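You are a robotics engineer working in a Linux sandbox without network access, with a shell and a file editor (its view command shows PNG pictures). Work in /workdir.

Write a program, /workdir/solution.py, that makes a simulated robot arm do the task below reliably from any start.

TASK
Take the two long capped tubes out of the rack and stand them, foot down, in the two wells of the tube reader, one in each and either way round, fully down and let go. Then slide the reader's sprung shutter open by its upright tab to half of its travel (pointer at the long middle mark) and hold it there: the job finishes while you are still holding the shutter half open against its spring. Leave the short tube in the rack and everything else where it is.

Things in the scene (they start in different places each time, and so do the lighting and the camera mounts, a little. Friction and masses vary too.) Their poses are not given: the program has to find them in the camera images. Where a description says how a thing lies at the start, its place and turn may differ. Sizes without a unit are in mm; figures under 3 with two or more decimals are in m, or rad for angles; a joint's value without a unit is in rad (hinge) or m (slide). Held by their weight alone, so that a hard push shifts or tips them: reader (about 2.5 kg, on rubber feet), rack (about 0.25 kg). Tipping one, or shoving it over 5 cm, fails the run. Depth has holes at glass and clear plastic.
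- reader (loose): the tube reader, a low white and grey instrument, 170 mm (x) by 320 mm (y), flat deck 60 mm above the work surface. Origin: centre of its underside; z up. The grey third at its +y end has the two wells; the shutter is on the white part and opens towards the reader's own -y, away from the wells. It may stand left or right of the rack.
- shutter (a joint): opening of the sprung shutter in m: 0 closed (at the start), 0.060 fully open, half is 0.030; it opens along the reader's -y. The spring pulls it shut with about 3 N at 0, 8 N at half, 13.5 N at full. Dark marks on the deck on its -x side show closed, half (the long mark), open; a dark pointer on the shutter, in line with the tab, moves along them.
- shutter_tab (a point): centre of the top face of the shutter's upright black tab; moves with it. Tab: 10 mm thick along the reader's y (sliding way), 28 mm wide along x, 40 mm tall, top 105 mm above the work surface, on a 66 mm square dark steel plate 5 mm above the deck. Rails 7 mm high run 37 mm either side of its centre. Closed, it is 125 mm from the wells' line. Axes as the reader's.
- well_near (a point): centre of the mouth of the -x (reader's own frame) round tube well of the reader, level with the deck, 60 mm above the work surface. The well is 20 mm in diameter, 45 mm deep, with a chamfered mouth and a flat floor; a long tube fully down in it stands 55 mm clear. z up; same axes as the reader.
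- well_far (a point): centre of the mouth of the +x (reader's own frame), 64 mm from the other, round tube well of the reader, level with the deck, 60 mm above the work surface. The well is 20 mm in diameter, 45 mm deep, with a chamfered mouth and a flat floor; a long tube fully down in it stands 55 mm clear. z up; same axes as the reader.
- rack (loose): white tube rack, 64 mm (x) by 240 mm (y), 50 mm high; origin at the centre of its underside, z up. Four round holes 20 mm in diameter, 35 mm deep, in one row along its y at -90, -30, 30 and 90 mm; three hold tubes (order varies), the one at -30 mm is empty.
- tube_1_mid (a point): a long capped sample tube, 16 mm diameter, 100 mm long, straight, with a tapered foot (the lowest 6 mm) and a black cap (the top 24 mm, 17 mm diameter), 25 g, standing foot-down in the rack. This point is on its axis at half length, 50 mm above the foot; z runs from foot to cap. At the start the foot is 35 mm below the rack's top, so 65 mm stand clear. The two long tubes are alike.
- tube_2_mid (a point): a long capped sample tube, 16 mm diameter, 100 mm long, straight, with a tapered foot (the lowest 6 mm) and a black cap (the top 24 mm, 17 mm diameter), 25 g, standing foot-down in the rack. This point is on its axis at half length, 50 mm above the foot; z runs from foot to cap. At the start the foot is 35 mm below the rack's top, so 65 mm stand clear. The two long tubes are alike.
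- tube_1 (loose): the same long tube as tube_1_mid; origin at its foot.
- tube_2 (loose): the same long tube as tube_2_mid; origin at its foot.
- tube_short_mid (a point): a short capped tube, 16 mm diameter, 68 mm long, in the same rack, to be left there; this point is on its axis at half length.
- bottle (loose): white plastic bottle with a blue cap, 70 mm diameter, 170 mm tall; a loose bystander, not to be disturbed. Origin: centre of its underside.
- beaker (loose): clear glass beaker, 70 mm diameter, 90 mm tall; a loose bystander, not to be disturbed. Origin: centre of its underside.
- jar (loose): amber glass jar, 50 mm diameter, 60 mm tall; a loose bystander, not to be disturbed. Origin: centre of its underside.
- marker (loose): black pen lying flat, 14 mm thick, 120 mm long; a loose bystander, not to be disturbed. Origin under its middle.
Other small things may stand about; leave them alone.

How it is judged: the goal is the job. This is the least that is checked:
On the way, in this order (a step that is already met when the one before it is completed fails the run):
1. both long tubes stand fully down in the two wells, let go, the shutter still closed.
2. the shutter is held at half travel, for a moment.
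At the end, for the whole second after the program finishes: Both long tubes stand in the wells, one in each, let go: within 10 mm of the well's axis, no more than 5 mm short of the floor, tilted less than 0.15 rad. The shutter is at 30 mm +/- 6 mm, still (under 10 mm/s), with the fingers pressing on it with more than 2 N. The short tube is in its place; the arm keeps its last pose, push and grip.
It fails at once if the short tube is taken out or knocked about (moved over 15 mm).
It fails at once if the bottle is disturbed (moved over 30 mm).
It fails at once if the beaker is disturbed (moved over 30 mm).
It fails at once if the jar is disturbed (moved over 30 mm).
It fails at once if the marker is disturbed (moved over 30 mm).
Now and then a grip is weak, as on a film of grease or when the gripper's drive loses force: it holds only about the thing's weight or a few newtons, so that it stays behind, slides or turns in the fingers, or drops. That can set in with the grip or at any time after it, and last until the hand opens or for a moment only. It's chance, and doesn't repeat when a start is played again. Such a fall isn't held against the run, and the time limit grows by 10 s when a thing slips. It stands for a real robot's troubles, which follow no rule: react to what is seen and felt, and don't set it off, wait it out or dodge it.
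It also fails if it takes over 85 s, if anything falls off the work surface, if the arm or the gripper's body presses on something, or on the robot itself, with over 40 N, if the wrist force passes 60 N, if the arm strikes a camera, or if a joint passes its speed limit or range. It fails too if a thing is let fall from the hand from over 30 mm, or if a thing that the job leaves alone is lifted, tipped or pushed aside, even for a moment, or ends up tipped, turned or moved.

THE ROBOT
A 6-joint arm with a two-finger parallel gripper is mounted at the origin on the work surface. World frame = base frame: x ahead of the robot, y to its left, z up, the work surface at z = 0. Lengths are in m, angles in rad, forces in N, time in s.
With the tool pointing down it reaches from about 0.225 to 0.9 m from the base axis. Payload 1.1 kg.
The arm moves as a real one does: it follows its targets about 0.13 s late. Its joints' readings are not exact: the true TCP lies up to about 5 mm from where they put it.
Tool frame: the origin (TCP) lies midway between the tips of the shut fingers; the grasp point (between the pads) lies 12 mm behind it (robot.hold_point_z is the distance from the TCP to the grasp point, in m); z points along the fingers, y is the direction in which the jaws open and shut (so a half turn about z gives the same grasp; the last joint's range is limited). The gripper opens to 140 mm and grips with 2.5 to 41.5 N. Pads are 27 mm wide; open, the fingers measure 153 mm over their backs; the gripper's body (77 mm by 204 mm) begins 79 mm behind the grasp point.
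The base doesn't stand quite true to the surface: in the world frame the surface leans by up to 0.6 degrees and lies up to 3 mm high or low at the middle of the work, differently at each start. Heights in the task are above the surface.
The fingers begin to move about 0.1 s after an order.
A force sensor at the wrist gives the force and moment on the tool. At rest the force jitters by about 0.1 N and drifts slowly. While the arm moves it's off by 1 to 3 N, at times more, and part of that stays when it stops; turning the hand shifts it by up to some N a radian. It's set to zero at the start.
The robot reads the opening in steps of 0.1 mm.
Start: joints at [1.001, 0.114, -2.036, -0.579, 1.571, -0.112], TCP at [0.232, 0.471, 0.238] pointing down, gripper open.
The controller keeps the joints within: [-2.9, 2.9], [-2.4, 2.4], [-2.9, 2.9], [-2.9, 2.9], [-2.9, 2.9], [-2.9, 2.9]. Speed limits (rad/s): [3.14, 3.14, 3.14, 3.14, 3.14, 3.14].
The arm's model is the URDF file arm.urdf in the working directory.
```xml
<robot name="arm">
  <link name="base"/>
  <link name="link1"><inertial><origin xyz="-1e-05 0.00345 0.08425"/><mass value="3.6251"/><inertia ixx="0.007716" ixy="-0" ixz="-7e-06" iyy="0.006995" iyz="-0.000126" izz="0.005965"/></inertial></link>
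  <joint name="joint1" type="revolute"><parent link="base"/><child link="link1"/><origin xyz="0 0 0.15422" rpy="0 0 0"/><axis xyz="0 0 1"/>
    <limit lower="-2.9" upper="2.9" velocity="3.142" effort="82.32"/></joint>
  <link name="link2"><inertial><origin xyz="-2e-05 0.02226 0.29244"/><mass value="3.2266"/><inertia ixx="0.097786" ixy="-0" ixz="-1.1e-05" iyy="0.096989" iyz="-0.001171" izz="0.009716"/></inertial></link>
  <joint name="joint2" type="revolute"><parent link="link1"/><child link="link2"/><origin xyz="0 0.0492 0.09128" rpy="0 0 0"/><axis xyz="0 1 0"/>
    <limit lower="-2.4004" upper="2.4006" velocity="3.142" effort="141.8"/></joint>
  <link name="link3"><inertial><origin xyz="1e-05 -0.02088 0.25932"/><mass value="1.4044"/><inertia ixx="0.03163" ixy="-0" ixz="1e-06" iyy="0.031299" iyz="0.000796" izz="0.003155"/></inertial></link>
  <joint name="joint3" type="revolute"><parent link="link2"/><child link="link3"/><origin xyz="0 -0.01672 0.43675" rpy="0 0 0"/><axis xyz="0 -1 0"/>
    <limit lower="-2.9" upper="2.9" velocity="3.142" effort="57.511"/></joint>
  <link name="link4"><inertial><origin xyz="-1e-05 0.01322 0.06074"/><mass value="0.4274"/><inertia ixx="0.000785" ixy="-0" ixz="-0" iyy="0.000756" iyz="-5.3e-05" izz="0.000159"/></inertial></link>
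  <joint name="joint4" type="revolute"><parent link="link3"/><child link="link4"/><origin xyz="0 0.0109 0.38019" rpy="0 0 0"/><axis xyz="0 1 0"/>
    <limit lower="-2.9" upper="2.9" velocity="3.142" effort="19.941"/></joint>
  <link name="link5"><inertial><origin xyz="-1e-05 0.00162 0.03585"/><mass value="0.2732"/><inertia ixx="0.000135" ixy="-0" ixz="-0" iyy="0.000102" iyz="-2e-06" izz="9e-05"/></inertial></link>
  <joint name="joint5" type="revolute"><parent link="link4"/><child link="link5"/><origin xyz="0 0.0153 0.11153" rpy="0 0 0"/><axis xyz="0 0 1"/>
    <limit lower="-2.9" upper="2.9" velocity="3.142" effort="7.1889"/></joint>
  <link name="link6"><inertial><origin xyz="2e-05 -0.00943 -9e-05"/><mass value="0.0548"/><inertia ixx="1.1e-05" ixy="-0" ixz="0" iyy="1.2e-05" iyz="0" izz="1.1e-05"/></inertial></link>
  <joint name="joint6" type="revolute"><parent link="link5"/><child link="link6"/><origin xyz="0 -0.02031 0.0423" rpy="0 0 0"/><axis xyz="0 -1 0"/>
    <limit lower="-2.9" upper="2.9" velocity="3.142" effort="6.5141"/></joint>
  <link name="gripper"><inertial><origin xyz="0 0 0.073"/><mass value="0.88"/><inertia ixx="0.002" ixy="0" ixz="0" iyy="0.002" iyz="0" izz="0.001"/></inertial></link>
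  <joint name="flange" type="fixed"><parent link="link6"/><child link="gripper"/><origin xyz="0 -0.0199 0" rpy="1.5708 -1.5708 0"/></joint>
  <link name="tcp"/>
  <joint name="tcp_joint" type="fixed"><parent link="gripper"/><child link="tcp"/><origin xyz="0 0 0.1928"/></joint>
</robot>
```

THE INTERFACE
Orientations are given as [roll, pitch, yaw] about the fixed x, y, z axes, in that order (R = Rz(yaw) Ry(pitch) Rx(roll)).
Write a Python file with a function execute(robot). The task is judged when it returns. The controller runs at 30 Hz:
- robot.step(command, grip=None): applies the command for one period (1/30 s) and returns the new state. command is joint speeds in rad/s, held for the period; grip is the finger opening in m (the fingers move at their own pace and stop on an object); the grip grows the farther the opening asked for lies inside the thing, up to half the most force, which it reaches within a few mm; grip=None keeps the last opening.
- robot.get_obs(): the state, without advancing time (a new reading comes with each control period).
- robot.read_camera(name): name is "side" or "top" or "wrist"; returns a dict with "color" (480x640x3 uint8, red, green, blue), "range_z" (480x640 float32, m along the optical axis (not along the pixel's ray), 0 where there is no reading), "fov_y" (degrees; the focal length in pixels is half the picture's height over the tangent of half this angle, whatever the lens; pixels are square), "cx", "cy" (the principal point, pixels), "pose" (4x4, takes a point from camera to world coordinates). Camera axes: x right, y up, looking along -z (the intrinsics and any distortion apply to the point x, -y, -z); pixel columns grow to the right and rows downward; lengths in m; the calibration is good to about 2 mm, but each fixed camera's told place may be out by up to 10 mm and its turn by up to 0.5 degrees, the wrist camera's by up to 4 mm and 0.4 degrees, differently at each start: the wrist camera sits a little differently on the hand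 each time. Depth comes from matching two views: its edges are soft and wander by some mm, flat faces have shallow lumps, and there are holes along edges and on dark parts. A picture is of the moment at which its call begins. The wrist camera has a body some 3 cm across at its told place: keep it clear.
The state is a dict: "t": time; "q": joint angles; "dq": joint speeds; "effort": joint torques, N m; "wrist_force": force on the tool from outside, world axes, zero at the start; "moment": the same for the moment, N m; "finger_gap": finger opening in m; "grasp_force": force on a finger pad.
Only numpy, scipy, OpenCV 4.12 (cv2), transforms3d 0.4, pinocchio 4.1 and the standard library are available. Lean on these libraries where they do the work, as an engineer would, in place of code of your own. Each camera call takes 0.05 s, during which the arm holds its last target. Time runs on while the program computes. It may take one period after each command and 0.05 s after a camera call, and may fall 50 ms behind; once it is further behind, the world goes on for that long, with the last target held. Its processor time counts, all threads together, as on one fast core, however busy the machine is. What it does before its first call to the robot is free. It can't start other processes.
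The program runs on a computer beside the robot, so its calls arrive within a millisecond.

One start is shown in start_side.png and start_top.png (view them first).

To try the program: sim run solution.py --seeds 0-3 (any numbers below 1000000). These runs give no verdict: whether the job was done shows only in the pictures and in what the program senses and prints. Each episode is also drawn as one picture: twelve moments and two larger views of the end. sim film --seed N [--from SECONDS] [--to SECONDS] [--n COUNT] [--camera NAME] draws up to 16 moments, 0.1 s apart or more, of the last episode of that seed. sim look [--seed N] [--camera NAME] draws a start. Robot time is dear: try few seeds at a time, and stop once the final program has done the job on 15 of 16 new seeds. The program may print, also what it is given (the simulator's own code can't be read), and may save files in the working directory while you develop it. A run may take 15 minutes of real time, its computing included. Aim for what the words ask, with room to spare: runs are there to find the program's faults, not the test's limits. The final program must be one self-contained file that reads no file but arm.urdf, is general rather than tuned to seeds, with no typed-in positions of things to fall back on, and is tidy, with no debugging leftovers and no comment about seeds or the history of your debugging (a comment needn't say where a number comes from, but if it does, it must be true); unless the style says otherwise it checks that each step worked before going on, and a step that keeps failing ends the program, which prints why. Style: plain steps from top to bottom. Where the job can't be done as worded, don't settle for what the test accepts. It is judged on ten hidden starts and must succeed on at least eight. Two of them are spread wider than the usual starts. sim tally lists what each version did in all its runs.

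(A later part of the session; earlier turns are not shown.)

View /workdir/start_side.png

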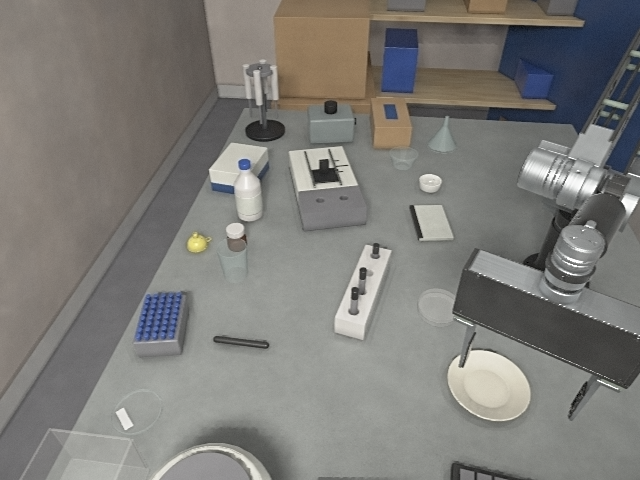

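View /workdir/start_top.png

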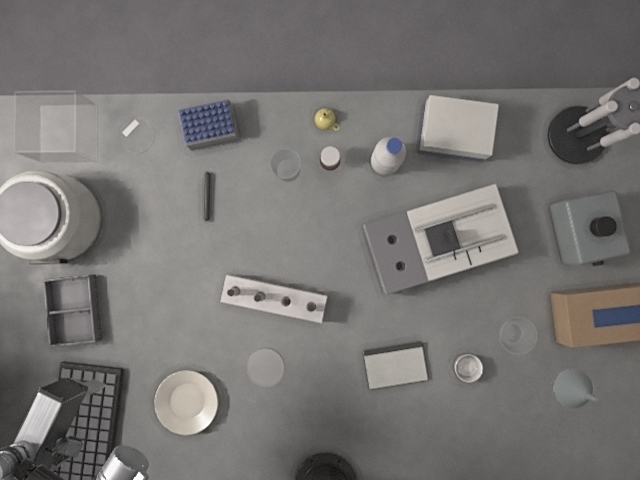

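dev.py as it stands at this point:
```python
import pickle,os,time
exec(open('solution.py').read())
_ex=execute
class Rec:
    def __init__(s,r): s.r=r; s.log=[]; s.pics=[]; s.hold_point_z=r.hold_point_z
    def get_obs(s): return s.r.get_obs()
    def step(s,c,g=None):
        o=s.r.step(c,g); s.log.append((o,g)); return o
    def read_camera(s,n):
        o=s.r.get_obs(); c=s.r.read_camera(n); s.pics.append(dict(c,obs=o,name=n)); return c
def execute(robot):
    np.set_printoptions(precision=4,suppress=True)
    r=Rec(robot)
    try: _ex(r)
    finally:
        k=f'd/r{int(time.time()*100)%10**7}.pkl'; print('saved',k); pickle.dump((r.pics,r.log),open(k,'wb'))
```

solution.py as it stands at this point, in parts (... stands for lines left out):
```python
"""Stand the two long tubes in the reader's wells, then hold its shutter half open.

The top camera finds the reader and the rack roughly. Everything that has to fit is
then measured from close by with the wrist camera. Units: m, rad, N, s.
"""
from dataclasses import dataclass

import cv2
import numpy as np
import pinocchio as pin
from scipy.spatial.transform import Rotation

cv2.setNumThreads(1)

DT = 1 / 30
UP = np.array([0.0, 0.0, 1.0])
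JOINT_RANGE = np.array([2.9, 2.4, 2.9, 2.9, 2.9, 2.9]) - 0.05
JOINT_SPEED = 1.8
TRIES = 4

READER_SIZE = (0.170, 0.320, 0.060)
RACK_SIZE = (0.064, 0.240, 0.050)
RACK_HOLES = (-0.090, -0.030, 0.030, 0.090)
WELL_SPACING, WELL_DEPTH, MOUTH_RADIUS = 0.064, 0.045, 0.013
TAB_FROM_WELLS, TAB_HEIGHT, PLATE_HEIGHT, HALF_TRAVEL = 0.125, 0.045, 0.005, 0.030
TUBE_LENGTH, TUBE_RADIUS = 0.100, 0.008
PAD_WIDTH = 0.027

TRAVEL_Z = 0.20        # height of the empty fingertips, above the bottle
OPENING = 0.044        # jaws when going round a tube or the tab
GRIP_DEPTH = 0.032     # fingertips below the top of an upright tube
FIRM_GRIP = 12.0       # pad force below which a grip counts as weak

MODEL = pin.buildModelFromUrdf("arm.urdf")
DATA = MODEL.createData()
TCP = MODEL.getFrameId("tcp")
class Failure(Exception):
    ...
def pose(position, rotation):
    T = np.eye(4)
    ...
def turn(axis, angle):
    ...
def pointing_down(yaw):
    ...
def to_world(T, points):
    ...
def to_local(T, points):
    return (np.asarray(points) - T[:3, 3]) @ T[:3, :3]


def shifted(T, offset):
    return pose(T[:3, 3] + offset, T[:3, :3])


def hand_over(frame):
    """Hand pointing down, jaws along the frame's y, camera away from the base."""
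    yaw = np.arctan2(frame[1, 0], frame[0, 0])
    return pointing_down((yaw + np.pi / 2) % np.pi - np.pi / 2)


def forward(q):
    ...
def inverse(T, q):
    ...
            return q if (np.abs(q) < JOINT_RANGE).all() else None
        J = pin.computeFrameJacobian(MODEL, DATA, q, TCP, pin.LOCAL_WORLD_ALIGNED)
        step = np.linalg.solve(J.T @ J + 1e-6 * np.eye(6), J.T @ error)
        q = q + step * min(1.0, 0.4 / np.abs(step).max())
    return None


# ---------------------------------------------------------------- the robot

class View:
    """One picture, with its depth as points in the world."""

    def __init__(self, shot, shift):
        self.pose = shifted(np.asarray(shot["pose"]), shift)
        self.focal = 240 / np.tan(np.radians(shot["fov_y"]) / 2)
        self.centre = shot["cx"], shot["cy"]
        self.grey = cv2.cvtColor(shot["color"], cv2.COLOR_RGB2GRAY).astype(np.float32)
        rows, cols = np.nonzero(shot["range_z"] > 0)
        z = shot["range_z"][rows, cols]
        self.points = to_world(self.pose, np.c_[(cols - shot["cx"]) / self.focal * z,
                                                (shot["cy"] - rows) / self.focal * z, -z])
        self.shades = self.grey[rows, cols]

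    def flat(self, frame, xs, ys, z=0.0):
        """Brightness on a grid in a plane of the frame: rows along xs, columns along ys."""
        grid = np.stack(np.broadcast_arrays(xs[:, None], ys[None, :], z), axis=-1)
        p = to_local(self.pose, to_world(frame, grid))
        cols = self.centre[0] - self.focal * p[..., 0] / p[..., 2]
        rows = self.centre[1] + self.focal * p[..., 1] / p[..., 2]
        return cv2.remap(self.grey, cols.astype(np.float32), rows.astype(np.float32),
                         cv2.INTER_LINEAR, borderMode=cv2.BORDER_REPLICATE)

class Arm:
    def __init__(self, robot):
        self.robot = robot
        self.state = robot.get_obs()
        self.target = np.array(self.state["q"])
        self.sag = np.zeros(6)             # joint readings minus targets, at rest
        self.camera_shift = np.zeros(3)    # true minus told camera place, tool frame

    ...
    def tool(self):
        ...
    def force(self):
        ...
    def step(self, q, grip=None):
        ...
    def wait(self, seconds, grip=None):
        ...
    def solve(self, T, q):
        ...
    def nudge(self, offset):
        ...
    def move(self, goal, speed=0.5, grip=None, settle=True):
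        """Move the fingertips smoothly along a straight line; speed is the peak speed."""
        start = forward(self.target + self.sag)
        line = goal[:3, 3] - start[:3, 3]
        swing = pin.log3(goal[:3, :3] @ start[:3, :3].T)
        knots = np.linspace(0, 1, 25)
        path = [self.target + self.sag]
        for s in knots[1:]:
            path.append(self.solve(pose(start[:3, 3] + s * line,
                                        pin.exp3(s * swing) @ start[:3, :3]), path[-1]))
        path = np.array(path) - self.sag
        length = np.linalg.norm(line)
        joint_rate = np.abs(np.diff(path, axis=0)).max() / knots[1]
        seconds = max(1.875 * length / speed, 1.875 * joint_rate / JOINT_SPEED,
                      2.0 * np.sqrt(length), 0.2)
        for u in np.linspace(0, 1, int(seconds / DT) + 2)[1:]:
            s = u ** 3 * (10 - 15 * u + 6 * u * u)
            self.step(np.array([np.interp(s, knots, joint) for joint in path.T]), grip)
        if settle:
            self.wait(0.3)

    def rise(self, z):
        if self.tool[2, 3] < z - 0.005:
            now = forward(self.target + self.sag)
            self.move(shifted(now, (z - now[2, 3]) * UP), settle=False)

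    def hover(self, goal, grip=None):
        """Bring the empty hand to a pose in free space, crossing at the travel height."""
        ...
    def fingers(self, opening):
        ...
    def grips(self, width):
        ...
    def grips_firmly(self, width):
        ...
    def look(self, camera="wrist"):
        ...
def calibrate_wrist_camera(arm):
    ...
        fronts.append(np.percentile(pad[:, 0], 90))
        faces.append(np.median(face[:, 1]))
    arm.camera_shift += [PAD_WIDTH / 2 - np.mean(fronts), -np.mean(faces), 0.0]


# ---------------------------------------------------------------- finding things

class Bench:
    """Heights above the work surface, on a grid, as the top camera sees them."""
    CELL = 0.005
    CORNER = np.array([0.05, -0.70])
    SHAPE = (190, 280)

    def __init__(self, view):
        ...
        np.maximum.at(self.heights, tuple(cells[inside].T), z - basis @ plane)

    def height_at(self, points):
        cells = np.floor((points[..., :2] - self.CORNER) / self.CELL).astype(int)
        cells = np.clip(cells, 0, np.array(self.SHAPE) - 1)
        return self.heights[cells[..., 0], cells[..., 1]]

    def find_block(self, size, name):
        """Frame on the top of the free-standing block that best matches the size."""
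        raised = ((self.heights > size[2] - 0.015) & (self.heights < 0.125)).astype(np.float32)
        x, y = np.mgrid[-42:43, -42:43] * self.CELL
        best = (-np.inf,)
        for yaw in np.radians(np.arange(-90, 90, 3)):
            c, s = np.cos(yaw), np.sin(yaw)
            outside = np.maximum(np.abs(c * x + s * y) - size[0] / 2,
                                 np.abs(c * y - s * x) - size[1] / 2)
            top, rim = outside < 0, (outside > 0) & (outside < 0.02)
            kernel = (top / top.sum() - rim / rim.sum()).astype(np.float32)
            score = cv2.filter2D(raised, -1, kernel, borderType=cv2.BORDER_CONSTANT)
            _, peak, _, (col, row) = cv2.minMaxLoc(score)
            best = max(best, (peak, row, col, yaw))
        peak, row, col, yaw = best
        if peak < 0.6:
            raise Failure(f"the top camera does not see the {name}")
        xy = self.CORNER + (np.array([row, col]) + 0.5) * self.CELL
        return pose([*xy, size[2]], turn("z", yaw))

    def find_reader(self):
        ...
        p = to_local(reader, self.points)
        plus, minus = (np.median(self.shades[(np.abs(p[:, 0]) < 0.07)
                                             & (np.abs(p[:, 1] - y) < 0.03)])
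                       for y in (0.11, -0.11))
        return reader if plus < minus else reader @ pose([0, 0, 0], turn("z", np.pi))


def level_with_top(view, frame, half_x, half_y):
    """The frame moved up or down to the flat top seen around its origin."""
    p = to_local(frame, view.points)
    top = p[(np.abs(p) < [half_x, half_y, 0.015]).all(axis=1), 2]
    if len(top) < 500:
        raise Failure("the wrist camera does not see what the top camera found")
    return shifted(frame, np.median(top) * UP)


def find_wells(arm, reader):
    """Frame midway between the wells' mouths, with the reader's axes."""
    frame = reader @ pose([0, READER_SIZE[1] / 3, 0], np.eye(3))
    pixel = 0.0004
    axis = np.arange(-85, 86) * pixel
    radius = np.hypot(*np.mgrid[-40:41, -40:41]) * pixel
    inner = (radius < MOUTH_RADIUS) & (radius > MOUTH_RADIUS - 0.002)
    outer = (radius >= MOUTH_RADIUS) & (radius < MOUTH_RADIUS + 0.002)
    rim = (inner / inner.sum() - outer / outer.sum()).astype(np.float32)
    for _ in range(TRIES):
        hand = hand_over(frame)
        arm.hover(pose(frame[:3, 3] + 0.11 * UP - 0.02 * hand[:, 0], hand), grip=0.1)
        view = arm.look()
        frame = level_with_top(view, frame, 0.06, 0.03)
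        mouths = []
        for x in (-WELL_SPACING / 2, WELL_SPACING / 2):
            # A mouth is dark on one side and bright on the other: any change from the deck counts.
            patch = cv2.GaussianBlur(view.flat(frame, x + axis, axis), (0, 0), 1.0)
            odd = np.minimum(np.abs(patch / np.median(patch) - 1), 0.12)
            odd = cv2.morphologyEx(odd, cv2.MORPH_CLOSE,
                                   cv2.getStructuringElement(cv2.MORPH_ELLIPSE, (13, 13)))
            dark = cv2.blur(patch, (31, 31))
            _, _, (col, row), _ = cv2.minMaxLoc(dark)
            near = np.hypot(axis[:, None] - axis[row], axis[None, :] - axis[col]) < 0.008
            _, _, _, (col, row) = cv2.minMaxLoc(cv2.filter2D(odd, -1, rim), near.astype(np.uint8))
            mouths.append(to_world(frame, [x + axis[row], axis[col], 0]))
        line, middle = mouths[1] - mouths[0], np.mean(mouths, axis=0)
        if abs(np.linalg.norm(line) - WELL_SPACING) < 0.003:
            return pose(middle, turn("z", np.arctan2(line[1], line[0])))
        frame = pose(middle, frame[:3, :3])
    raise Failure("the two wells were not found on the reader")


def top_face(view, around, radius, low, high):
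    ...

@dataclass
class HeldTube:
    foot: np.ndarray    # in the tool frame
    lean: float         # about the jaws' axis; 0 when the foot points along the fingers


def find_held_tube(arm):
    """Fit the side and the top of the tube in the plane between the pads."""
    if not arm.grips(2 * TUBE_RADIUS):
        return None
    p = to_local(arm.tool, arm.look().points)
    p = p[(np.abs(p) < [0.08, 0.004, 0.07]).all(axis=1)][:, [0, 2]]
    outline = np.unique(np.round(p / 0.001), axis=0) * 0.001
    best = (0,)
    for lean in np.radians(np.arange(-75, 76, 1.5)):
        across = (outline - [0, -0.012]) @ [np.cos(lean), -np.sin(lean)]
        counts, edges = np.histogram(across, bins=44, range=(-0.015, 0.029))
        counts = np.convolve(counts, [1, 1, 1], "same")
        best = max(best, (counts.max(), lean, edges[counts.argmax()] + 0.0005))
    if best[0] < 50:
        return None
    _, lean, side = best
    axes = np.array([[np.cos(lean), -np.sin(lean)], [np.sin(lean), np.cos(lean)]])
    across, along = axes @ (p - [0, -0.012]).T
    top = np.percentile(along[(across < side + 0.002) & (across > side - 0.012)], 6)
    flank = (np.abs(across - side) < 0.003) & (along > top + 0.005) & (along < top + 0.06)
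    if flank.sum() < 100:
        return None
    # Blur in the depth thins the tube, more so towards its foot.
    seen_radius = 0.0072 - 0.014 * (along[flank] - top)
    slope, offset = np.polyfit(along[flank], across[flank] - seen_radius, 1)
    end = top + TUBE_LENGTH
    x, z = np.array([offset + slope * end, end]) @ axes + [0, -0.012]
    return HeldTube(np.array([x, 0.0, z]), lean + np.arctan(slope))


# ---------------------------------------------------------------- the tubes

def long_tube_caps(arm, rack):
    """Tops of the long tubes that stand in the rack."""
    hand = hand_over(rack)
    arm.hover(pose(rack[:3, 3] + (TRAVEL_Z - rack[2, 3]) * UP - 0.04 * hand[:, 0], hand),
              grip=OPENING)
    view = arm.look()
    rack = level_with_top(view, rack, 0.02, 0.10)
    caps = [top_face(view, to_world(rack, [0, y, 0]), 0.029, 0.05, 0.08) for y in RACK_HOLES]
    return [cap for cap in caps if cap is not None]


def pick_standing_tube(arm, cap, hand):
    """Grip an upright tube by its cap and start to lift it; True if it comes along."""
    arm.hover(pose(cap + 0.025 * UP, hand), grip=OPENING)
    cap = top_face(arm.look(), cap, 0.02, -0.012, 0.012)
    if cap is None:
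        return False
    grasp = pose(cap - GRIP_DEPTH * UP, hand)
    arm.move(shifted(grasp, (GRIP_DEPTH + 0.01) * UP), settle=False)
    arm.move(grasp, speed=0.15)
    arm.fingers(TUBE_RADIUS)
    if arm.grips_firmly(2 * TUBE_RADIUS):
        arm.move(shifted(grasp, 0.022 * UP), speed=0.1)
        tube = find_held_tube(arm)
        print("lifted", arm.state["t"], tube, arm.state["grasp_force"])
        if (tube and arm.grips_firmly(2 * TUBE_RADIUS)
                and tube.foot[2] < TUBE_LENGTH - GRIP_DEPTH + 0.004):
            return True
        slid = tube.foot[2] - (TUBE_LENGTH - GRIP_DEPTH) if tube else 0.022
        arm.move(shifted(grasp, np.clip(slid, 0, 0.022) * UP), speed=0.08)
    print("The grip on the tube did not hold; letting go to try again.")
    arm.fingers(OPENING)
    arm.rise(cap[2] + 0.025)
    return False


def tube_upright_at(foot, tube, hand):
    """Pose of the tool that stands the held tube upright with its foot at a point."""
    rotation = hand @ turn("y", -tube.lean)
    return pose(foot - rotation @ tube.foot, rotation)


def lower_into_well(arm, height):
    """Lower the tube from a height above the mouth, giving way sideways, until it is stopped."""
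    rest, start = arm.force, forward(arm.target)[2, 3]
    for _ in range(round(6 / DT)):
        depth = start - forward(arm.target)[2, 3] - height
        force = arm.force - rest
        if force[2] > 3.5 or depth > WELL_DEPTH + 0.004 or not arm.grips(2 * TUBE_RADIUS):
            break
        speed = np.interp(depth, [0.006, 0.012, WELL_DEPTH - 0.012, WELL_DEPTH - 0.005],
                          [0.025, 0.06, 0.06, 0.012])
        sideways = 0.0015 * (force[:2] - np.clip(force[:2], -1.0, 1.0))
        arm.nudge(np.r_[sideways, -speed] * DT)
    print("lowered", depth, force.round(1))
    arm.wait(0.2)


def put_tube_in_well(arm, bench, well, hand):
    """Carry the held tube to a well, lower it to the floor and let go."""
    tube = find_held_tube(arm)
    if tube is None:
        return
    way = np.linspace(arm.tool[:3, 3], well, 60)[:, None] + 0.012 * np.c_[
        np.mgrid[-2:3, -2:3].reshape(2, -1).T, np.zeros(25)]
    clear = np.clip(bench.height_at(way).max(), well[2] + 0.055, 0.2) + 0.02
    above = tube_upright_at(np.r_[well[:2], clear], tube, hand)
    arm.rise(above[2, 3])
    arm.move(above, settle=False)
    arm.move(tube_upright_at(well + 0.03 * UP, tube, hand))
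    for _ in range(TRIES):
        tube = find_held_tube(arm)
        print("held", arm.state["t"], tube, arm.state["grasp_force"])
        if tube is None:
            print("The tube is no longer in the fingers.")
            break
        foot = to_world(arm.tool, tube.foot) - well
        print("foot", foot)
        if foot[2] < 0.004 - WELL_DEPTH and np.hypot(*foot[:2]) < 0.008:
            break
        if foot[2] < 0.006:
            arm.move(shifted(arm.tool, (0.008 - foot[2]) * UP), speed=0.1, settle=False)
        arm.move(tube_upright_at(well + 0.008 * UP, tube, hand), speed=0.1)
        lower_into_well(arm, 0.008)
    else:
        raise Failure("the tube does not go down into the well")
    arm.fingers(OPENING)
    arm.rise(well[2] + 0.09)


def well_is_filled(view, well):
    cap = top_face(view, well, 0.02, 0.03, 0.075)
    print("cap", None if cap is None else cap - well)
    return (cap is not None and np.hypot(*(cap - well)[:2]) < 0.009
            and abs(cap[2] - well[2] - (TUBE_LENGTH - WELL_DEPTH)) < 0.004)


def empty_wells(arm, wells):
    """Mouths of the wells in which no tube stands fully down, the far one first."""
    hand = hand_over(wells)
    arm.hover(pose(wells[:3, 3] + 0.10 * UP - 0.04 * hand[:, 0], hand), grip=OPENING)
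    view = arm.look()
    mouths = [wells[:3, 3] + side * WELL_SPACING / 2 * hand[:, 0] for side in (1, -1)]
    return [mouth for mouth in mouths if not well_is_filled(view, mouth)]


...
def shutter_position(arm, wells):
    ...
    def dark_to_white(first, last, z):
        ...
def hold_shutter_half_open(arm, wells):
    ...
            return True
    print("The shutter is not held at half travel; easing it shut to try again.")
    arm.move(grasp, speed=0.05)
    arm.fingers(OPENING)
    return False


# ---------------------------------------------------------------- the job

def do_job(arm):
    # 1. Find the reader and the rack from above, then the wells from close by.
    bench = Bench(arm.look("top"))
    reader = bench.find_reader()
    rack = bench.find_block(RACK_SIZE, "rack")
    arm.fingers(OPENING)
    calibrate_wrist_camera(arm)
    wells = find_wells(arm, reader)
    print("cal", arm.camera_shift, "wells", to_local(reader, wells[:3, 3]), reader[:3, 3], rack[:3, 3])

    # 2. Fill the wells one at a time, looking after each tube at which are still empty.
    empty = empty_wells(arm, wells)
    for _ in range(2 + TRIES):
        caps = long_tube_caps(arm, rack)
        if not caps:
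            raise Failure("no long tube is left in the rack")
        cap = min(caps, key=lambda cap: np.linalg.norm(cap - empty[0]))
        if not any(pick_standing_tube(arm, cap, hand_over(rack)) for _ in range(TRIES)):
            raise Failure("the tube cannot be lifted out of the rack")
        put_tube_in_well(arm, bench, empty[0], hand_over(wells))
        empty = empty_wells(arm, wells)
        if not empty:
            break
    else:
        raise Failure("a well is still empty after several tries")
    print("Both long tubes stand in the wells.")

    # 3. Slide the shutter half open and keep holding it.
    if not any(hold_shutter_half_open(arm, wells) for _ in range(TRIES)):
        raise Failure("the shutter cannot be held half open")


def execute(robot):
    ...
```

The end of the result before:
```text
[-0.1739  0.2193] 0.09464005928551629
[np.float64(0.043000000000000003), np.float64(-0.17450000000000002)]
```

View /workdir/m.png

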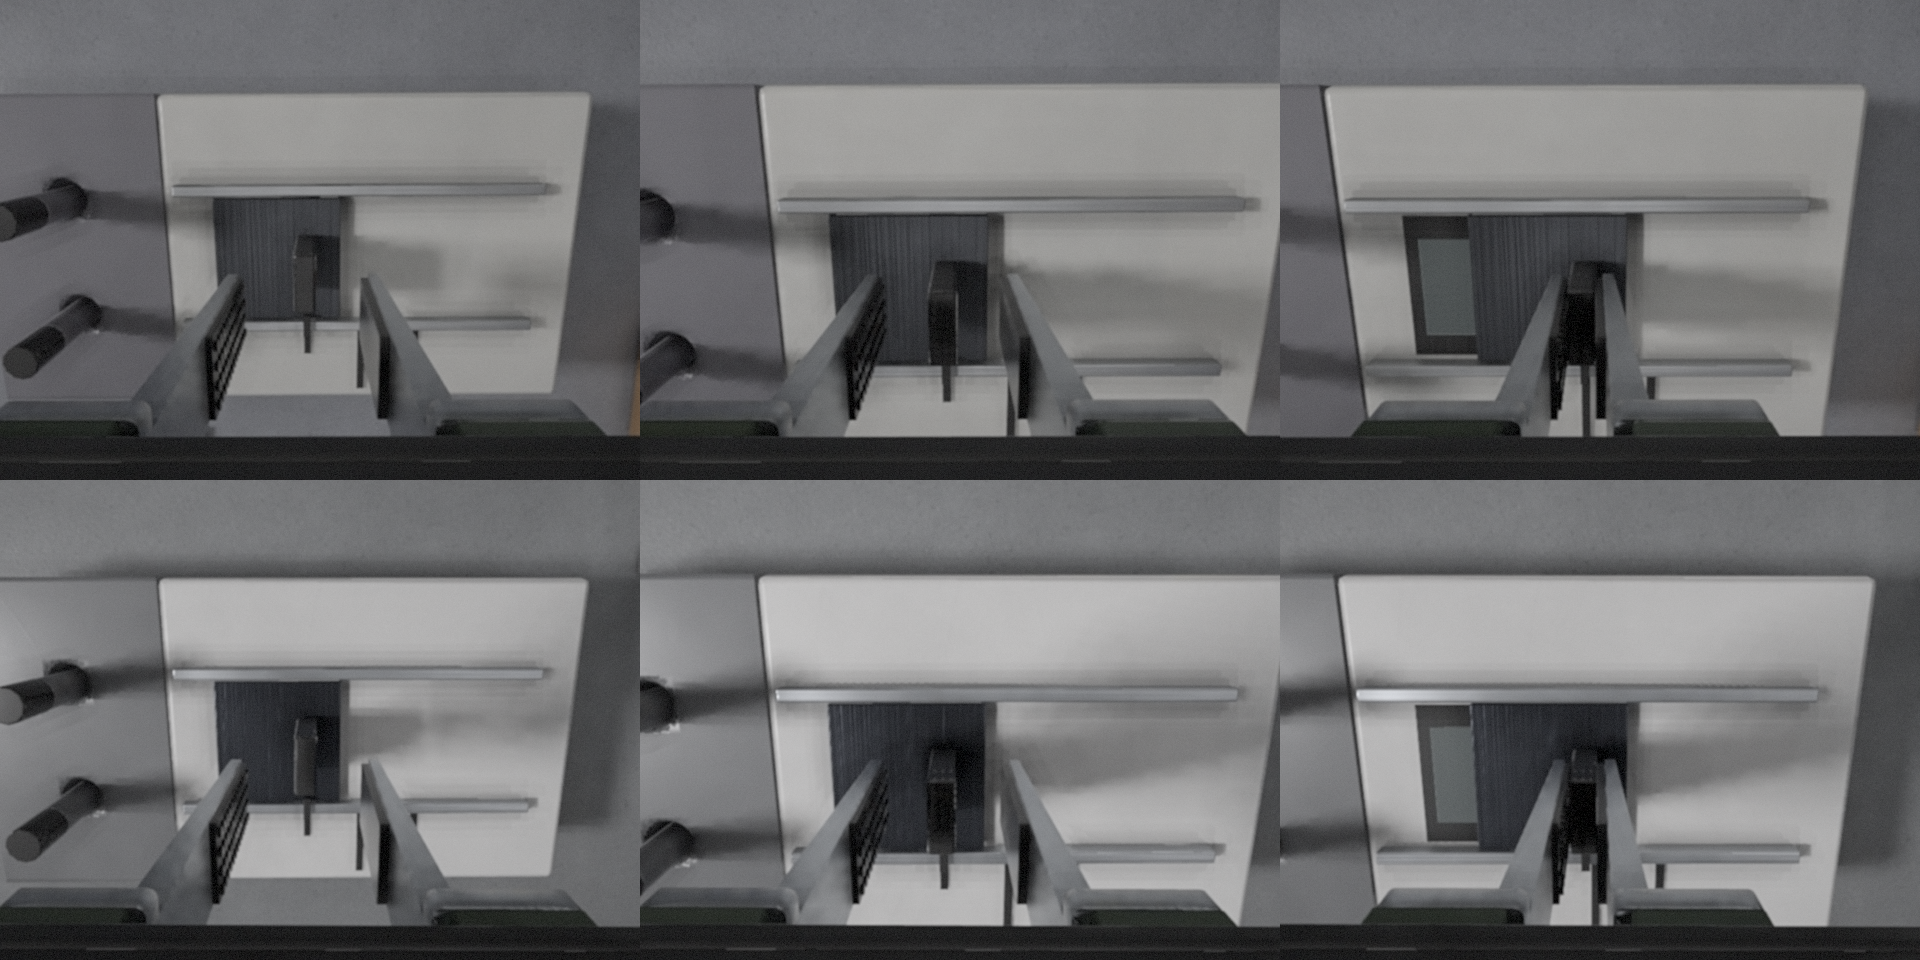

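```bash
cd /workdir; cat > edit.py <<'E'
s=open('solution.py').read()
def rep(a,b):
    global s
    assert s.count(a)==1,(s.count(a),a); s=s.replace(a,b)
def between(a,b,new):
    global s
    i=s.index(a); j=s.index(b,i); s=s[:i]+new+s[j:]
rep('import pinocchio as pin\n','import pinocchio as pin\nfrom scipy import ndimage\n')
rep('from dataclasses import dataclass\n','from dataclasses import dataclass\nfrom itertools import product\n')
rep('WELL_SPACING, WELL_DEPTH, MOUTH_RADIUS = 0.064, 0.045, 0.013\n','''WELL_SPACING, WELL_DEPTH, MOUTH_RADIUS = 0.064, 0.045, 0.013
WELLS_FROM_CENTRE, SEAM_FROM_WELLS = 0.110, 0.052    # the seam parts the grey from the white
''')
rep('TAB_FROM_WELLS, TAB_HEIGHT, PLATE_HEIGHT, HALF_TRAVEL = 0.125, 0.045, 0.005, 0.030','TAB_FROM_WELLS, TAB_HEIGHT, TAB_THICKNESS, HALF_TRAVEL = 0.125, 0.045, 0.010, 0.030')
rep('OPENING = 0.044 ','TURNING_Z = 0.25       # height of the fingertips where the hand is tilted or turned\nOPENING = 0.044 ')
rep('def hand_over(frame):','''def box(xs, ys, zs, spacing):
    """Points that fill a box."""
    axes = [np.linspace(a, b, int(abs(b - a) / spacing) + 2) for a, b in (xs, ys, zs)]
    return np.stack(np.meshgrid(*axes), axis=-1).reshape(-1, 3)


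# Gripper body, finger carriages and wrist camera, in the tool frame.
HAND = np.vstack([box((-0.039, 0.039), (-0.102, 0.102), (-0.17, -0.09), 0.02),
                  box((-0.02, 0.02), (-0.07, 0.07), (-0.09, -0.075), 0.02),
                  box((-0.014, 0.014), (-0.03, 0.03), (-0.075, -0.06), 0.02),
                  box((0.045, 0.085), (-0.015, 0.025), (-0.19, -0.155), 0.02)])


def hand_over(frame):''')
rep('''# ---------------------------------------------------------------- the robot
''','''def posture(T):
    """Elbow-up joint angles for a pose with the hand tilted or turned any way, or None."""
    heading = np.arctan2(T[1, 3], T[0, 3])
    twist = (heading - np.arctan2(-T[0, 1], T[1, 1]) + 2 * np.pi) % (2 * np.pi) - np.pi
    q = inverse(T, np.array([heading, 0.4, -2.0, -0.85, np.pi / 2, twist]))
    if q is None or q[2] > -0.5 or abs(q[3]) > 2.0 or abs(q[4] - np.pi / 2) > 1.1:
        return None
    return q


def ease(seconds):
    """Smooth progress from 0 to 1, one value a period; the peak rate is 1.875 / seconds."""
    u = np.linspace(0, 1, int(seconds / DT) + 2)[1:]
    return u ** 3 * (10 - 15 * u + 6 * u * u)


# ---------------------------------------------------------------- the robot
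''')
rep('''        for u in np.linspace(0, 1, int(seconds / DT) + 2)[1:]:
            s = u ** 3 * (10 - 15 * u + 6 * u * u)
''','''        for s in ease(seconds):
''')
rep('''    def rise(self, z):
''','''    def swing(self, q):
        """Move straight in joint space, high above the bench."""
        start = self.target
        for s in ease(max(1.875 * np.abs(q - start).max() / JOINT_SPEED, 0.8)):
            self.step(start + s * (q - start))

    def rise(self, z):
''')
rep('''        self.sag = np.zeros(6) ''','''        self.home = self.target.copy()     # out of the top camera's way
        self.sag = np.zeros(6) ''')
rep('''        self.shades = self.grey[rows, cols]
''','''        self.shades = self.grey[rows, cols]
        self.blind = shot["range_z"] <= 0

    def glass(self):
        """Points on the work surface behind the large holes in the depth."""
        holes = cv2.morphologyEx(self.blind.astype(np.uint8), cv2.MORPH_OPEN, np.ones((6, 6)))
        rows, cols = np.nonzero(holes)
        rays = np.c_[cols - self.centre[0], self.centre[1] - rows,
                     np.full(len(rows), -self.focal)] @ self.pose[:3, :3].T
        return self.pose[:3, 3] - rays * (self.pose[2, 3] / rays[:, 2:])
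''')
between('class Bench:','    def find_block','''class HeightMap:
    """The highest point in each cell of a level grid."""

    def __init__(self, points, corner, shape, cell):
        self.corner, self.cell = np.asarray(corner), cell
        self.heights = np.zeros(shape)
        np.maximum.at(self.heights, self.cells(points), points[:, 2])
        self.heights[[0, -1], :] = self.heights[:, [0, -1]] = 0.0    # all that lies beyond

    def cells(self, points):
        index = np.floor((points[..., :2] - self.corner) / self.cell).astype(int)
        index = np.clip(index, 0, np.array(self.heights.shape) - 1)
        return index[..., 0], index[..., 1]

    def places(self, mask):
        """The chosen cells as points."""
        return np.c_[self.corner + (np.argwhere(mask) + 0.5) * self.cell, self.heights[mask]]

    def widened(self, radius):
        return ndimage.maximum_filter(self.heights, 2 * round(radius / self.cell) + 1)


class Bench(HeightMap):
    """Heights above the work surface as the top camera sees them."""

    def __init__(self, view):
        near = (np.abs(view.points[:, :2] - [0.5, 0.0]) < [0.5, 0.7]).all(axis=1)
        self.points, self.shades = view.points[near], view.shades[near]
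        basis = np.c_[self.points[:, :2], np.ones(len(self.points))]
        z = self.points[:, 2]
        plane = np.zeros(3)
        for tolerance in (0.025, 0.012, 0.006):
            near = np.flatnonzero(np.abs(z - basis @ plane) < tolerance)[::7]
            plane = np.linalg.lstsq(basis[near], z[near], rcond=None)[0]
        self.points[:, 2] -= basis @ plane
        super().__init__(self.points, (0.0, -0.7), (200, 280), 0.005)
        self.glass = np.zeros(self.heights.shape, bool)
        self.glass[self.cells(view.glass())] = True

''')
rep('np.mgrid[-42:43, -42:43] * self.CELL','np.mgrid[-42:43, -42:43] * self.cell')
rep('self.CORNER + (np.array([row, col]) + 0.5) * self.CELL','self.corner + (np.array([row, col]) + 0.5) * self.cell')
rep('def level_with_top(','''class Obstacles:
    """A bench with margins, shifted to agree with the wrist camera, to test postures against."""

    def __init__(self, bench, shift):
        self.bench, self.shift = bench, shift
        glass = 0.09 * ndimage.binary_dilation(bench.glass, iterations=3)    # taken for the beaker
        self.for_hand = np.maximum(bench.widened(0.010), glass)
        self.for_links = bench.widened(0.05)

    def room(self, points, heights):
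        points = points - self.shift
        return (points[:, 2] - heights[self.bench.cells(points)]).min()

    def clearance(self, q):
        """Least height of the hand's body and the forearm over what stands below them."""
        hand = to_world(forward(q), HAND)
        joints = [DATA.oMi[i].translation.copy() for i in (3, 4, 5, 6)]
        links = np.linspace(joints[:-1], joints[1:], 8).reshape(-1, 3)
        return min(self.room(hand, self.for_hand), self.room(links, self.for_links) - 0.05)

    def highest_between(self, a, b):
        way = np.linspace(a, b, 100) - self.shift
        return self.bench.widened(0.025)[self.bench.cells(way)].max() + self.shift[2]


def level_with_top(''')
rep('[0, READER_SIZE[1] / 3, 0]','[0, WELLS_FROM_CENTRE, 0]')
between('def find_held_tube','# ---------------------------------------------------------------- the tubes','''def find_held_tube(arm):
    """Fit the side and the top of the tube in the plane between the pads; None if it is gone."""
    if not arm.grips(2 * TUBE_RADIUS):
        return None
    pivot = np.array([0.0, -0.012])
    p = to_local(arm.tool, arm.look().points)
    p = p[(np.abs(p) < [0.09, 0.004, 0.07]).all(axis=1)][:, [0, 2]] - pivot
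    outline = np.unique(np.round(p / 0.001), axis=0) * 0.001
    best = (0,)
    for lean in np.radians(np.arange(-15, 80, 1.0)):
        counts, edges = np.histogram(outline @ [np.cos(lean), -np.sin(lean)], 40, (-0.02, 0.02))
        counts = np.convolve(counts, [1, 1, 1], "same")
        best = max(best, (counts.max(), lean, edges[counts.argmax()] + 0.0005))
    if best[0] < 50:
        return None
    _, lean, side = best
    axes = np.array([[np.cos(lean), -np.sin(lean)], [np.sin(lean), np.cos(lean)]])
    across, along = axes @ p.T
    on_tube = along[(across < side + 0.002) & (across > side - 0.012)]
    top = np.median(on_tube[on_tube < np.percentile(on_tube, 1) + 0.002])
    flank = (np.abs(across - side) < 0.003) & (along > top + 0.005) & (along < top + 0.06)
    if flank.sum() < 100:
        return None
    # Blur in the depth thins the tube, more so towards its foot.
    seen_radius = 0.0072 - 0.010 * (along[flank] - top)
    slope, offset = np.polyfit(along[flank], across[flank] - seen_radius, 1)
    end = top + TUBE_LENGTH
    x, z = np.array([offset + slope * end, end]) @ axes + pivot
    return HeldTube(np.array([x, 0.0, z]), lean + np.arctan(slope))


def places_of_new_things(before, now, wells):
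    """Where something of a tube's size has appeared on the bench, largest first."""
    gain = ndimage.uniform_filter(now.heights, 2) - ndimage.uniform_filter(before.heights, 2)
    labels, count = ndimage.label((gain > 0.007) & (now.heights < 0.17), np.ones((3, 3)))
    sizes = np.bincount(labels.ravel())
    blobs = [now.places(labels == i) for i in range(1, count + 1) if sizes[i] >= 15]
    blobs = [blob for blob in blobs if np.ptp(blob[:, :2], axis=0).max() > 0.035]
    blobs.sort(key=lambda blob: -len(blob))
    places = [blob.mean(axis=0) for blob in blobs]
    return [place for place in places if np.linalg.norm(place - wells[:3, 3]) < 0.8]


def find_lying_tube(view, place):
    """Top of the cap, direction towards the foot, and a map of all around; None if not seen."""
    points = view.points[view.points[:, 2] < 0.18]
    around = HeightMap(points, place[:2] - 0.13, (130, 130), 0.002)
    around.heights = ndimage.grey_closing(around.heights, 3)
    ground = ndimage.grey_opening(around.heights, 13)
    ridges = around.places(around.heights - ground > 0.010)
    ridges = ridges[np.linalg.norm(ridges[:, :2] - place[:2], axis=1) < 0.085]
    if len(ridges) < 150:
        return None
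    # The tube is the straight ridge through the place that holds the most cells.
    pairs = ridges[np.random.default_rng(0).integers(len(ridges), size=(300, 2))]
    best = np.zeros(len(ridges), bool)
    for a, b in pairs[np.linalg.norm(pairs[:, 0] - pairs[:, 1], axis=1) > 0.04]:
        on_line = np.linalg.norm(np.cross(ridges - a, b - a), axis=1) < 0.009 * np.linalg.norm(b - a)
        best = max(best, on_line, key=np.sum)
    if best.sum() < 150:
        return None
    ridge = ridges[best]
    way = np.linalg.svd(ridge - ridge.mean(axis=0), full_matrices=False)[2][0]
    along = (ridge - ridge.mean(axis=0)) @ way
    first, last = np.percentile(along, [1, 99])
    if abs(last - first - TUBE_LENGTH) > 0.02:
        return None
    # The ridge's cells lie on the upper side of the tube, on average most of a radius up.
    upwards = UP - way[2] * way
    middle = (ridge.mean(axis=0) + (first + last) / 2 * way
              - 0.85 * TUBE_RADIUS * upwards / np.linalg.norm(upwards))
    ends = [np.median(view.shades[np.linalg.norm(view.points - middle - s * way, axis=1) < 0.012])
            for s in (-0.038, 0.038)]
    print("lying", middle, way, last - first, ends)
    if ends[0] > ends[1]:
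        way = -way
    own = np.linalg.norm(np.cross(points - middle, way), axis=1) < 0.013
    own &= np.abs((points - middle) @ way) < TUBE_LENGTH / 2 + 0.005
    return (middle - TUBE_LENGTH / 2 * way, way,
            HeightMap(points[~own], around.corner, around.heights.shape, around.cell))


''')
rep('def tube_upright_at(','''def grasp_for_lying_tube(cap, way, around, obstacles):
    """Pose and opening that take a lying tube by its cap, slanted so that it can be stood up."""
    choices = []
    for lean, skew, station, opening in product(np.radians([40, 50, 60, 70]), (0, -0.25, 0.25),
                                                (0.014, 0.022), (0.034, 0.025)):
        cost = abs(lean - 0.8) + 2 * abs(skew) + 20 * station - 20 * opening
        choices.append((cost, lean, skew, station, opening))
    for _, lean, skew, station, opening in sorted(choices):
        along = turn("z", skew) @ way
        jaws = np.cross(along, UP) / np.linalg.norm(np.cross(along, UP))
        above = np.cross(jaws, along)
        rotation = np.c_[above, jaws, along] @ turn("y", -lean)
        # The pads' low corners reach past the tube's axis, almost to what it lies on.
        corner = cap + station * way - (TUBE_RADIUS - 0.0015) * above
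        grasp = pose(corner + PAD_WIDTH / 2 * rotation[:, 0], rotation)
        finger = box((-PAD_WIDTH / 2, PAD_WIDTH / 2), (opening / 2, opening / 2 + 0.009),
                     (-0.06, 0.0), 0.003)
        fingers = to_world(grasp, np.vstack([finger, finger * [1, -1, 1]]))
        if (fingers[:, 2] - around.heights[around.cells(fingers)]).min() < -0.003:
            continue
        q = posture(grasp)
        high = posture(shifted(grasp, (TURNING_Z - grasp[2, 3]) * UP))
        if q is not None and high is not None and obstacles.clearance(q) > 0.006:
            print("grasp", lean, skew, station, opening, obstacles.clearance(q), q)
            return grasp, high, opening
    raise Failure("the fallen tube lies where the hand cannot take it")


def pick_fallen_tube(arm, bench, obstacles, wells):
    """Look for a tube that has dropped and lift it with a slanted hand; True if it comes along."""
    arm.rise(TRAVEL_Z)
    arm.swing(arm.home)
    arm.wait(0.3)
    now = Bench(arm.look("top"))
    for place in places_of_new_things(bench, now, wells)[:2]:
        place = place + obstacles.shift
        hand = pointing_down(np.arctan2(place[1], place[0]))
        arm.hover(pose(np.r_[place[:2], TRAVEL_Z] - 0.07 * hand[:, 0], hand), grip=OPENING)
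        found = find_lying_tube(arm.look(), place)
        if found:
            break
    else:
        raise Failure("a long tube is missing and is not seen lying on the bench")
    obstacles = Obstacles(now, obstacles.shift)
    grasp, high, opening = grasp_for_lying_tube(*found, obstacles)
    arm.swing(high)
    arm.move(shifted(grasp, 0.02 * UP), grip=opening)
    rest = arm.force
    for _ in range(round(0.02 / (0.02 * DT))):
        if arm.force[2] - rest[2] > 3.0:
            arm.move(shifted(arm.tool, 0.001 * UP), settle=False)
            break
        arm.nudge(-0.02 * DT * UP)
    arm.wait(0.1)
    arm.fingers(TUBE_RADIUS)
    print("closed", arm.force - rest, arm.state["finger_gap"], arm.tool[:3, 3] - grasp[:3, 3])
    if not arm.grips_firmly(2 * TUBE_RADIUS):
        arm.fingers(opening)
    arm.rise(TURNING_Z)
    return arm.grips(2 * TUBE_RADIUS)


def tube_upright_at(''')
between('def put_tube_in_well','    for _ in range(TRIES):\n        tube = find_held_tube(arm)\n        print("held"','''def heading_for_slanted_hand(arm, obstacles, well, tube):
    """The hand's turn about the tube that leaves it the most room at the well."""
    choices = []
    for yaw in np.radians(np.arange(0, 360, 15)):
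        hand = pointing_down(yaw)
        down = tube_upright_at(well - WELL_DEPTH * UP, tube, hand)
        q, high = posture(down), posture(shifted(down, (TURNING_Z - down[2, 3]) * UP))
        if q is not None and high is not None and obstacles.clearance(q) > 0.005:
            merit = min(obstacles.clearance(q), 0.03) - 0.004 * np.abs(high - arm.target).max()
            choices.append((merit, yaw))
    if not choices:
        raise Failure("the slanted hand has no room at the well")
    print("heading", max(choices))
    return pointing_down(max(choices)[1])


def carry_to_well(arm, obstacles, well, hand):
    """Bring the held tube upright over a well; returns the hand's heading there."""
    tube = find_held_tube(arm)
    if tube is None:
        return hand
    if tube.lean > 0.25:
        hand = heading_for_slanted_hand(arm, obstacles, well, tube)
    above = tube_upright_at(well + 0.03 * UP, tube, hand)
    if tube.lean > 0.25:
        arm.rise(TURNING_Z)
        arm.swing(posture(shifted(above, (TURNING_Z - above[2, 3]) * UP)))
    else:
        tops = np.clip(obstacles.highest_between(arm.tool[:3, 3], well), well[2] + 0.055, 0.18)
        crossing = tube_upright_at(np.r_[well[:2], tops + 0.02], tube, hand)
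        arm.rise(crossing[2, 3])
        arm.move(crossing, settle=False)
    arm.move(above)
    return hand


def put_tube_in_well(arm, obstacles, well, upright_hand):
    """Carry the held tube to a well, lower it to the floor and let go."""
    hand = carry_to_well(arm, obstacles, well, upright_hand)
''')
rep('''        if tube is None:
            print("The tube is no longer in the fingers.")
            break
''','''        if not arm.grips(2 * TUBE_RADIUS):
            print("The tube has slipped out of the fingers.")
            break
        if tube is None:
            continue
''')
rep('''raise Failure("the tube does not go down into the well")''','''raise Failure("the held tube cannot be brought down into the well")''')
rep('''    arm.rise(well[2] + 0.09)
''','''    arm.rise(well[2] + 0.09)
    if arm.tool[2, 2] > -0.97:
        arm.rise(TURNING_Z)
        arm.swing(posture(pose(np.r_[well[:2], TURNING_Z], upright_hand)))
''')
rep('< 0.009\n            and','< 0.011\n            and')
between('def empty_wells','# ---------------------------------------------------------------- the job','''def well_mouths(wells):
    """The two mouths, the one farther from the robot first."""
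    return [wells[:3, 3] + side * WELL_SPACING / 2 * hand_over(wells)[:, 0] for side in (1, -1)]


def empty_wells(arm, wells):
    """Mouths of the wells in which no tube stands fully down."""
    hand = hand_over(wells)
    arm.hover(pose(wells[:3, 3] + 0.10 * UP - 0.04 * hand[:, 0], hand), grip=OPENING)
    view = arm.look()
    return [mouth for mouth in well_mouths(wells) if not well_is_filled(view, mouth)]


# ---------------------------------------------------------------- the shutter

def seam_position(view, wells):
    """The y, in the wells' frame, of the seam between the reader's grey and white parts."""
    xs = np.linspace(0.045, 0.075, 31) * (hand_over(wells)[:, 0] @ wells[:3, 0])
    ys = np.arange(0.015, -0.025, -0.00025) - SEAM_FROM_WELLS
    profile = np.log(view.flat(wells, xs, ys) + 5).mean(axis=0)
    return ys[ndimage.gaussian_filter1d(profile, 3, order=1).argmax()]


def slide_tab(arm, wells, distance, rest):
    """Move the gripped tab along its rails, giving way across them.

    The arm flexes under the pull and would otherwise lift and drag the reader;
    a light push downwards keeps the reader on its feet.
    """
    across, along = wells[:3, 0], -wells[:3, 1]
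    progress = np.diff(np.r_[0.0, ease(max(1.875 * abs(distance) / 0.025, 0.3))])
    start = arm.tool[2, 3]
    for share in np.r_[progress, np.zeros(12)]:
        force = arm.force - rest
        sink = min(4.0 - force[2], 0.0) if arm.tool[2, 3] < start - 0.003 else 4.0 - force[2]
        give = 0.0006 * ((force @ across) * across - sink * UP)
        arm.nudge(share * distance * along + give * DT)


def hold_shutter_half_open(arm, wells):
    """Grip the tab and slide it to half travel; True if it is then held there."""
    hand = hand_over(wells)
    expected = to_world(wells, [0, -TAB_FROM_WELLS, TAB_HEIGHT])
    arm.hover(pose(expected + 0.025 * UP, hand), grip=OPENING)
    view = arm.look()
    tab = top_face(view, expected, 0.03, -0.01, 0.01)
    if tab is None:
        return False
    closed = seam_position(view, wells) - to_local(wells, tab)[1]
    print("tab", to_local(wells, tab), seam_position(view, wells))
    grasp = pose(tab - 0.022 * UP - 0.001 * wells[:3, 1], hand)
    arm.move(shifted(grasp, 0.03 * UP), settle=False)
    arm.move(grasp, speed=0.15)
    rest = arm.force
    arm.fingers(0.0)
    opened = 0.0
    for _ in range(TRIES):
        if not arm.grips_firmly(TAB_THICKNESS):
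            break
        slide_tab(arm, wells, HALF_TRAVEL - opened, rest)
        seam = seam_position(arm.look(), wells)
        opened = seam - to_local(wells, arm.tool[:3, 3])[1] - closed
        print("shutter", seam, opened, (arm.force - rest) @ wells[:3, :3], arm.state["grasp_force"])
        if abs(opened - HALF_TRAVEL) < 0.001:
            arm.wait(0.6)
            if arm.grips_firmly(TAB_THICKNESS) and (arm.force - rest) @ wells[:3, 1] > 4.0:
                print(f"The shutter is held {1000 * opened:.1f} mm open.")
                return True
    print("The shutter is not held at half travel; easing it shut to try again.")
    slide_tab(arm, wells, 0.002 - opened, rest)
    arm.fingers(OPENING)
    return False


''')
between('    wells = find_wells(arm, reader)','    print("Both long','''    wells = find_wells(arm, reader)
    obstacles = Obstacles(bench, wells[:3, 3] - to_world(reader, [0, WELLS_FROM_CENTRE, 0]))
    rack = shifted(rack, obstacles.shift)
    print("cal", arm.camera_shift, "shift", obstacles.shift, reader[:3, 3], rack[:3, 3])

    # 2. Fill the wells one at a time, looking after each tube at which are still empty.
    empty = well_mouths(wells)
    for _ in range(2 + TRIES):
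        caps = long_tube_caps(arm, rack)
        if caps:
            cap = min(caps, key=lambda cap: np.linalg.norm(cap - empty[0]))
            holding = pick_standing_tube(arm, cap, hand_over(rack))
        else:
            holding = pick_fallen_tube(arm, bench, obstacles, wells)
        if holding:
            put_tube_in_well(arm, obstacles, empty[0], hand_over(wells))
            empty = empty_wells(arm, wells)
        if not empty:
            break
    else:
        raise Failure("a well is still empty after several tries")
''')
open('solution.py','w').write(s)
E
python edit.py
cat > dev.py <<'E'
import pickle,os,time,gzip,json
exec(open('solution.py').read())
_ex=execute
CFG=json.load(open('cfg.json'))
class Rec:
    def __init__(s,r): s.r=r; s.log=[]; s.pics=[]; s.n=0; s.drop=0; s.k=0; s.g=None; s.done=False
    def get_obs(s): return s.r.get_obs()
    def step(s,c,g=None):
        if g is not None:
            if g==TUBE_RADIUS and s.g!=g: s.n+=1
            s.g=g
        if s.drop>0:
            s.drop-=1; g=.03 if s.drop else s.g
        o=s.r.step(c,g); s.log.append((o,g))
        if CFG.get('drop') and s.n==CFG['grip'] and not s.done and s.g==TUBE_RADIUS:
            p=forward(o['q'])[:2,3]
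            if s.k==0: s.p0=p; s.k=1
            if np.linalg.norm(p-s.p0)>CFG['drop']*np.linalg.norm(W[0][:2,3]-s.p0): s.done=True; s.drop=9; print('TEST DROP',o['t'])
        return o
    def read_camera(s,n):
        o=s.r.get_obs(); c=s.r.read_camera(n); s.pics.append(dict(c,obs=o,name=n)); return c
W=[]; _fw=find_wells
def find_wells(a,r): W.append(_fw(a,r)); return W[0]
def execute(robot):
    np.set_printoptions(precision=4,suppress=True,legacy='1.25',linewidth=200)
    r=Rec(robot)
    try: _ex(r)
    finally:
        for c in r.pics: c['range_z']=c['range_z'].astype('f2') if c['name']=='wrist' else c['range_z']
        k=f'd/r{int(time.time()*100)%10**7}.pkl'; print('saved',k); pickle.dump((r.pics[:2]+r.pics[2:][-34:],r.log),open(k,'wb'))
E
echo '{}' > cfg.json
cat > t7.py <<'E'
from solution import *
import time
for yaw in range(0,360,45):
  for tilt in (0,.8):
    T=pose([.55,.1,.1],pointing_down(np.radians(yaw))@turn('y',-tilt));t=time.time();q=posture(T);print(yaw,tilt,None if q is None else q.round(2),round(time.time()-t,4))
E
python t7.py; sim run dev.py --seeds 0,2
```

```text
0 0 [ 0.07  0.43 -2.09 -0.95  1.57  0.07] 0.0021
0 0.8 [ 0.06  0.73 -1.39  0.25  1.61  0.04] 0.0006
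45 0 [ 0.07  0.43 -2.09 -0.95  1.57 -0.71] 0.0004
45 0.8 [ 0.23  0.68 -1.51  0.1   1.18 -0.41] 0.0006
90 0 [ 0.07  0.43 -2.09 -0.95  1.57 -1.5 ] 0.0004
90 0.8 [ 0.36  0.56 -1.93 -0.57  0.83 -1.08] 0.0006
135 0 [ 0.07  0.43 -2.09 -0.95  1.57 -2.28] 0.0007
135 0.8 [ 0.35  0.71 -2.29 -1.84  0.86 -2.16] 0.0012
180 0 None 0.0007
180 0.8 None 0.0012
225 0 [ 0.07  0.43 -2.09 -0.95  1.57  2.43] 0.0005
225 0.8 None 0.0009
270 0 [ 0.07  0.43 -2.09 -0.95  1.57  1.65] 0.0005
270 0.8 [-0.23  0.51 -2.11 -0.82  2.34  1.25] 0.0008
315 0 [ 0.07  0.43 -2.09 -0.95  1.57  0.86] 0.0004
315 0.8 [-0.12  0.62 -1.64 -0.01  2.03  0.5 ] 0.0005
seed 0: ran (40.63 s, 0.76 s of it while the program computed)
  peaks (forces smoothed over 0.04 s; joint_speed as a share of its limit): {'wrist_N': 9.35, 'joint_speed': 0.4}
  printed:
    cal [ 0.0026 -0.0007  0.    ] shift [-0.0086 -0.0056  0.0082] [0.5675 0.1675 0.06  ] [ 0.5089 -0.1781  0.0582]
    lifted 10.1083 HeldTube(foot=array([0.0005, 0.    , 0.0675]), lean=0.011086576991962246) 20.745140749204438
    held 13.0083 HeldTube(foot=array([0.0002, 0.    , 0.0675]), lean=0.01090528672847944) 20.745098349871114
    foot [-0.0003 -0.      0.0294]
    lowered 0.04662589511621302 [ 0.  -0.2  4. ]
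    held 15.825 HeldTube(foot=array([0.0001, 0.    , 0.0674]), lean=0.009407607372239248) 20.751655460335314
    foot [ 0.0007  0.0004 -0.045 ]
    cap [-0.0007  0.0007  0.0551]
    cap None
    lifted 24.2583 HeldTube(foot=array([0.0002, 0.    , 0.0675]), lean=0.011222323497226506) 20.745725397155184
    held 27.3917 HeldTube(foot=array([-0.    ,  0.    ,  0.0676]), lean=0.005570755392542596) 20.74625356848628
    foot [0.0001 0.0001 0.0298]
    lowered 0.046624981555462915 [-0.3 -0.4  4.1]
    held 30.2083 HeldTube(foot=array([-0.0002,  0.    ,  0.0676]), lean=0.005732586824276232) 20.75798789737746
    foot [ 0.0009  0.0009 -0.045 ]
    cap [-0.0017 -0.      0.055 ]
    cap [-0.0012 -0.0004  0.055 ]
    Both long tubes stand in the wells.
    tab [-0.0009 -0.1259  0.0439] -0.05200000000000001
    shutter -0.05275000000000001 0.028597254751925788 [0.1373 8.2216 3.9344] 20.720634162425995
    shutter -0.05250000000000001 0.030158951476232626 [0.1232 8.4968 3.8356] 20.72096139192581
    The shutter is held 30.2 mm open.
    saved d/r1867361.pkl
seed 2: ran (41.39 s, 0.76 s of it while the program computed)
  peaks (forces smoothed over 0.04 s; joint_speed as a share of its limit): {'wrist_N': 9.48, 'joint_speed': 0.43}
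  printed:
    cal [ 0.0029 -0.0002  0.    ] shift [-0.0078 -0.0052  0.0055] [0.5175 0.2525 0.06  ] [ 0.5547 -0.1177  0.0555]
    lifted 9.1667 HeldTube(foot=array([0.0004, 0.    , 0.0678]), lean=0.015555798278579057) 20.734310608240776
    held 12.3 HeldTube(foot=array([0.0002, 0.    , 0.0679]), lean=0.010923072903752357) 20.734336000168696
    foot [-0.0001 -0.      0.0296]
    lowered 0.04742578616177235 [-0.9 -0.6  4.4]
    held 15.1833 HeldTube(foot=array([-0.002 ,  0.    ,  0.0678]), lean=-0.01469985942976765) 20.7469216408208
    foot [-0.0008  0.0013 -0.0457]
    cap [-0.0016 -0.001   0.0549]
    cap None
    lifted 24.3583 HeldTube(foot=array([0.0005, 0.    , 0.0678]), lean=0.011360518555033025) 20.73288794083055
    held 28.025 HeldTube(foot=array([0.0002, 0.    , 0.0679]), lean=0.004945630472144309) 20.732688582502306
    foot [-0.0002 -0.0001  0.0297]
    lowered 0.04742494620544519 [-0.8 -0.5  4. ]
    held 30.9083 HeldTube(foot=array([0.0003, 0.    , 0.0678]), lean=0.007196998811176993) 20.7480438798666
    foot [ 0.0011  0.0004 -0.0459]
    cap [-0.0017  0.      0.055 ]
    cap [-0.0004 -0.0013  0.0542]
    Both long tubes stand in the wells.
    tab [ 0.0025 -0.1254  0.0432] -0.05175000000000001
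    shutter -0.05275000000000001 0.028189371863562435 [-0.0094  8.4253  3.5832] 20.686979591846466
    shutter -0.05275000000000001 0.02988734544597879 [0.0255 8.7346 3.5885] 20.685745775699615
    The shutter is held 29.9 mm open.
    saved d/r1867538.pkl
seed 0 drawn, picture: /workdir/pics/film_10_0.png
seed 2 drawn, picture: /workdir/pics/film_10_2.png
2 run
```

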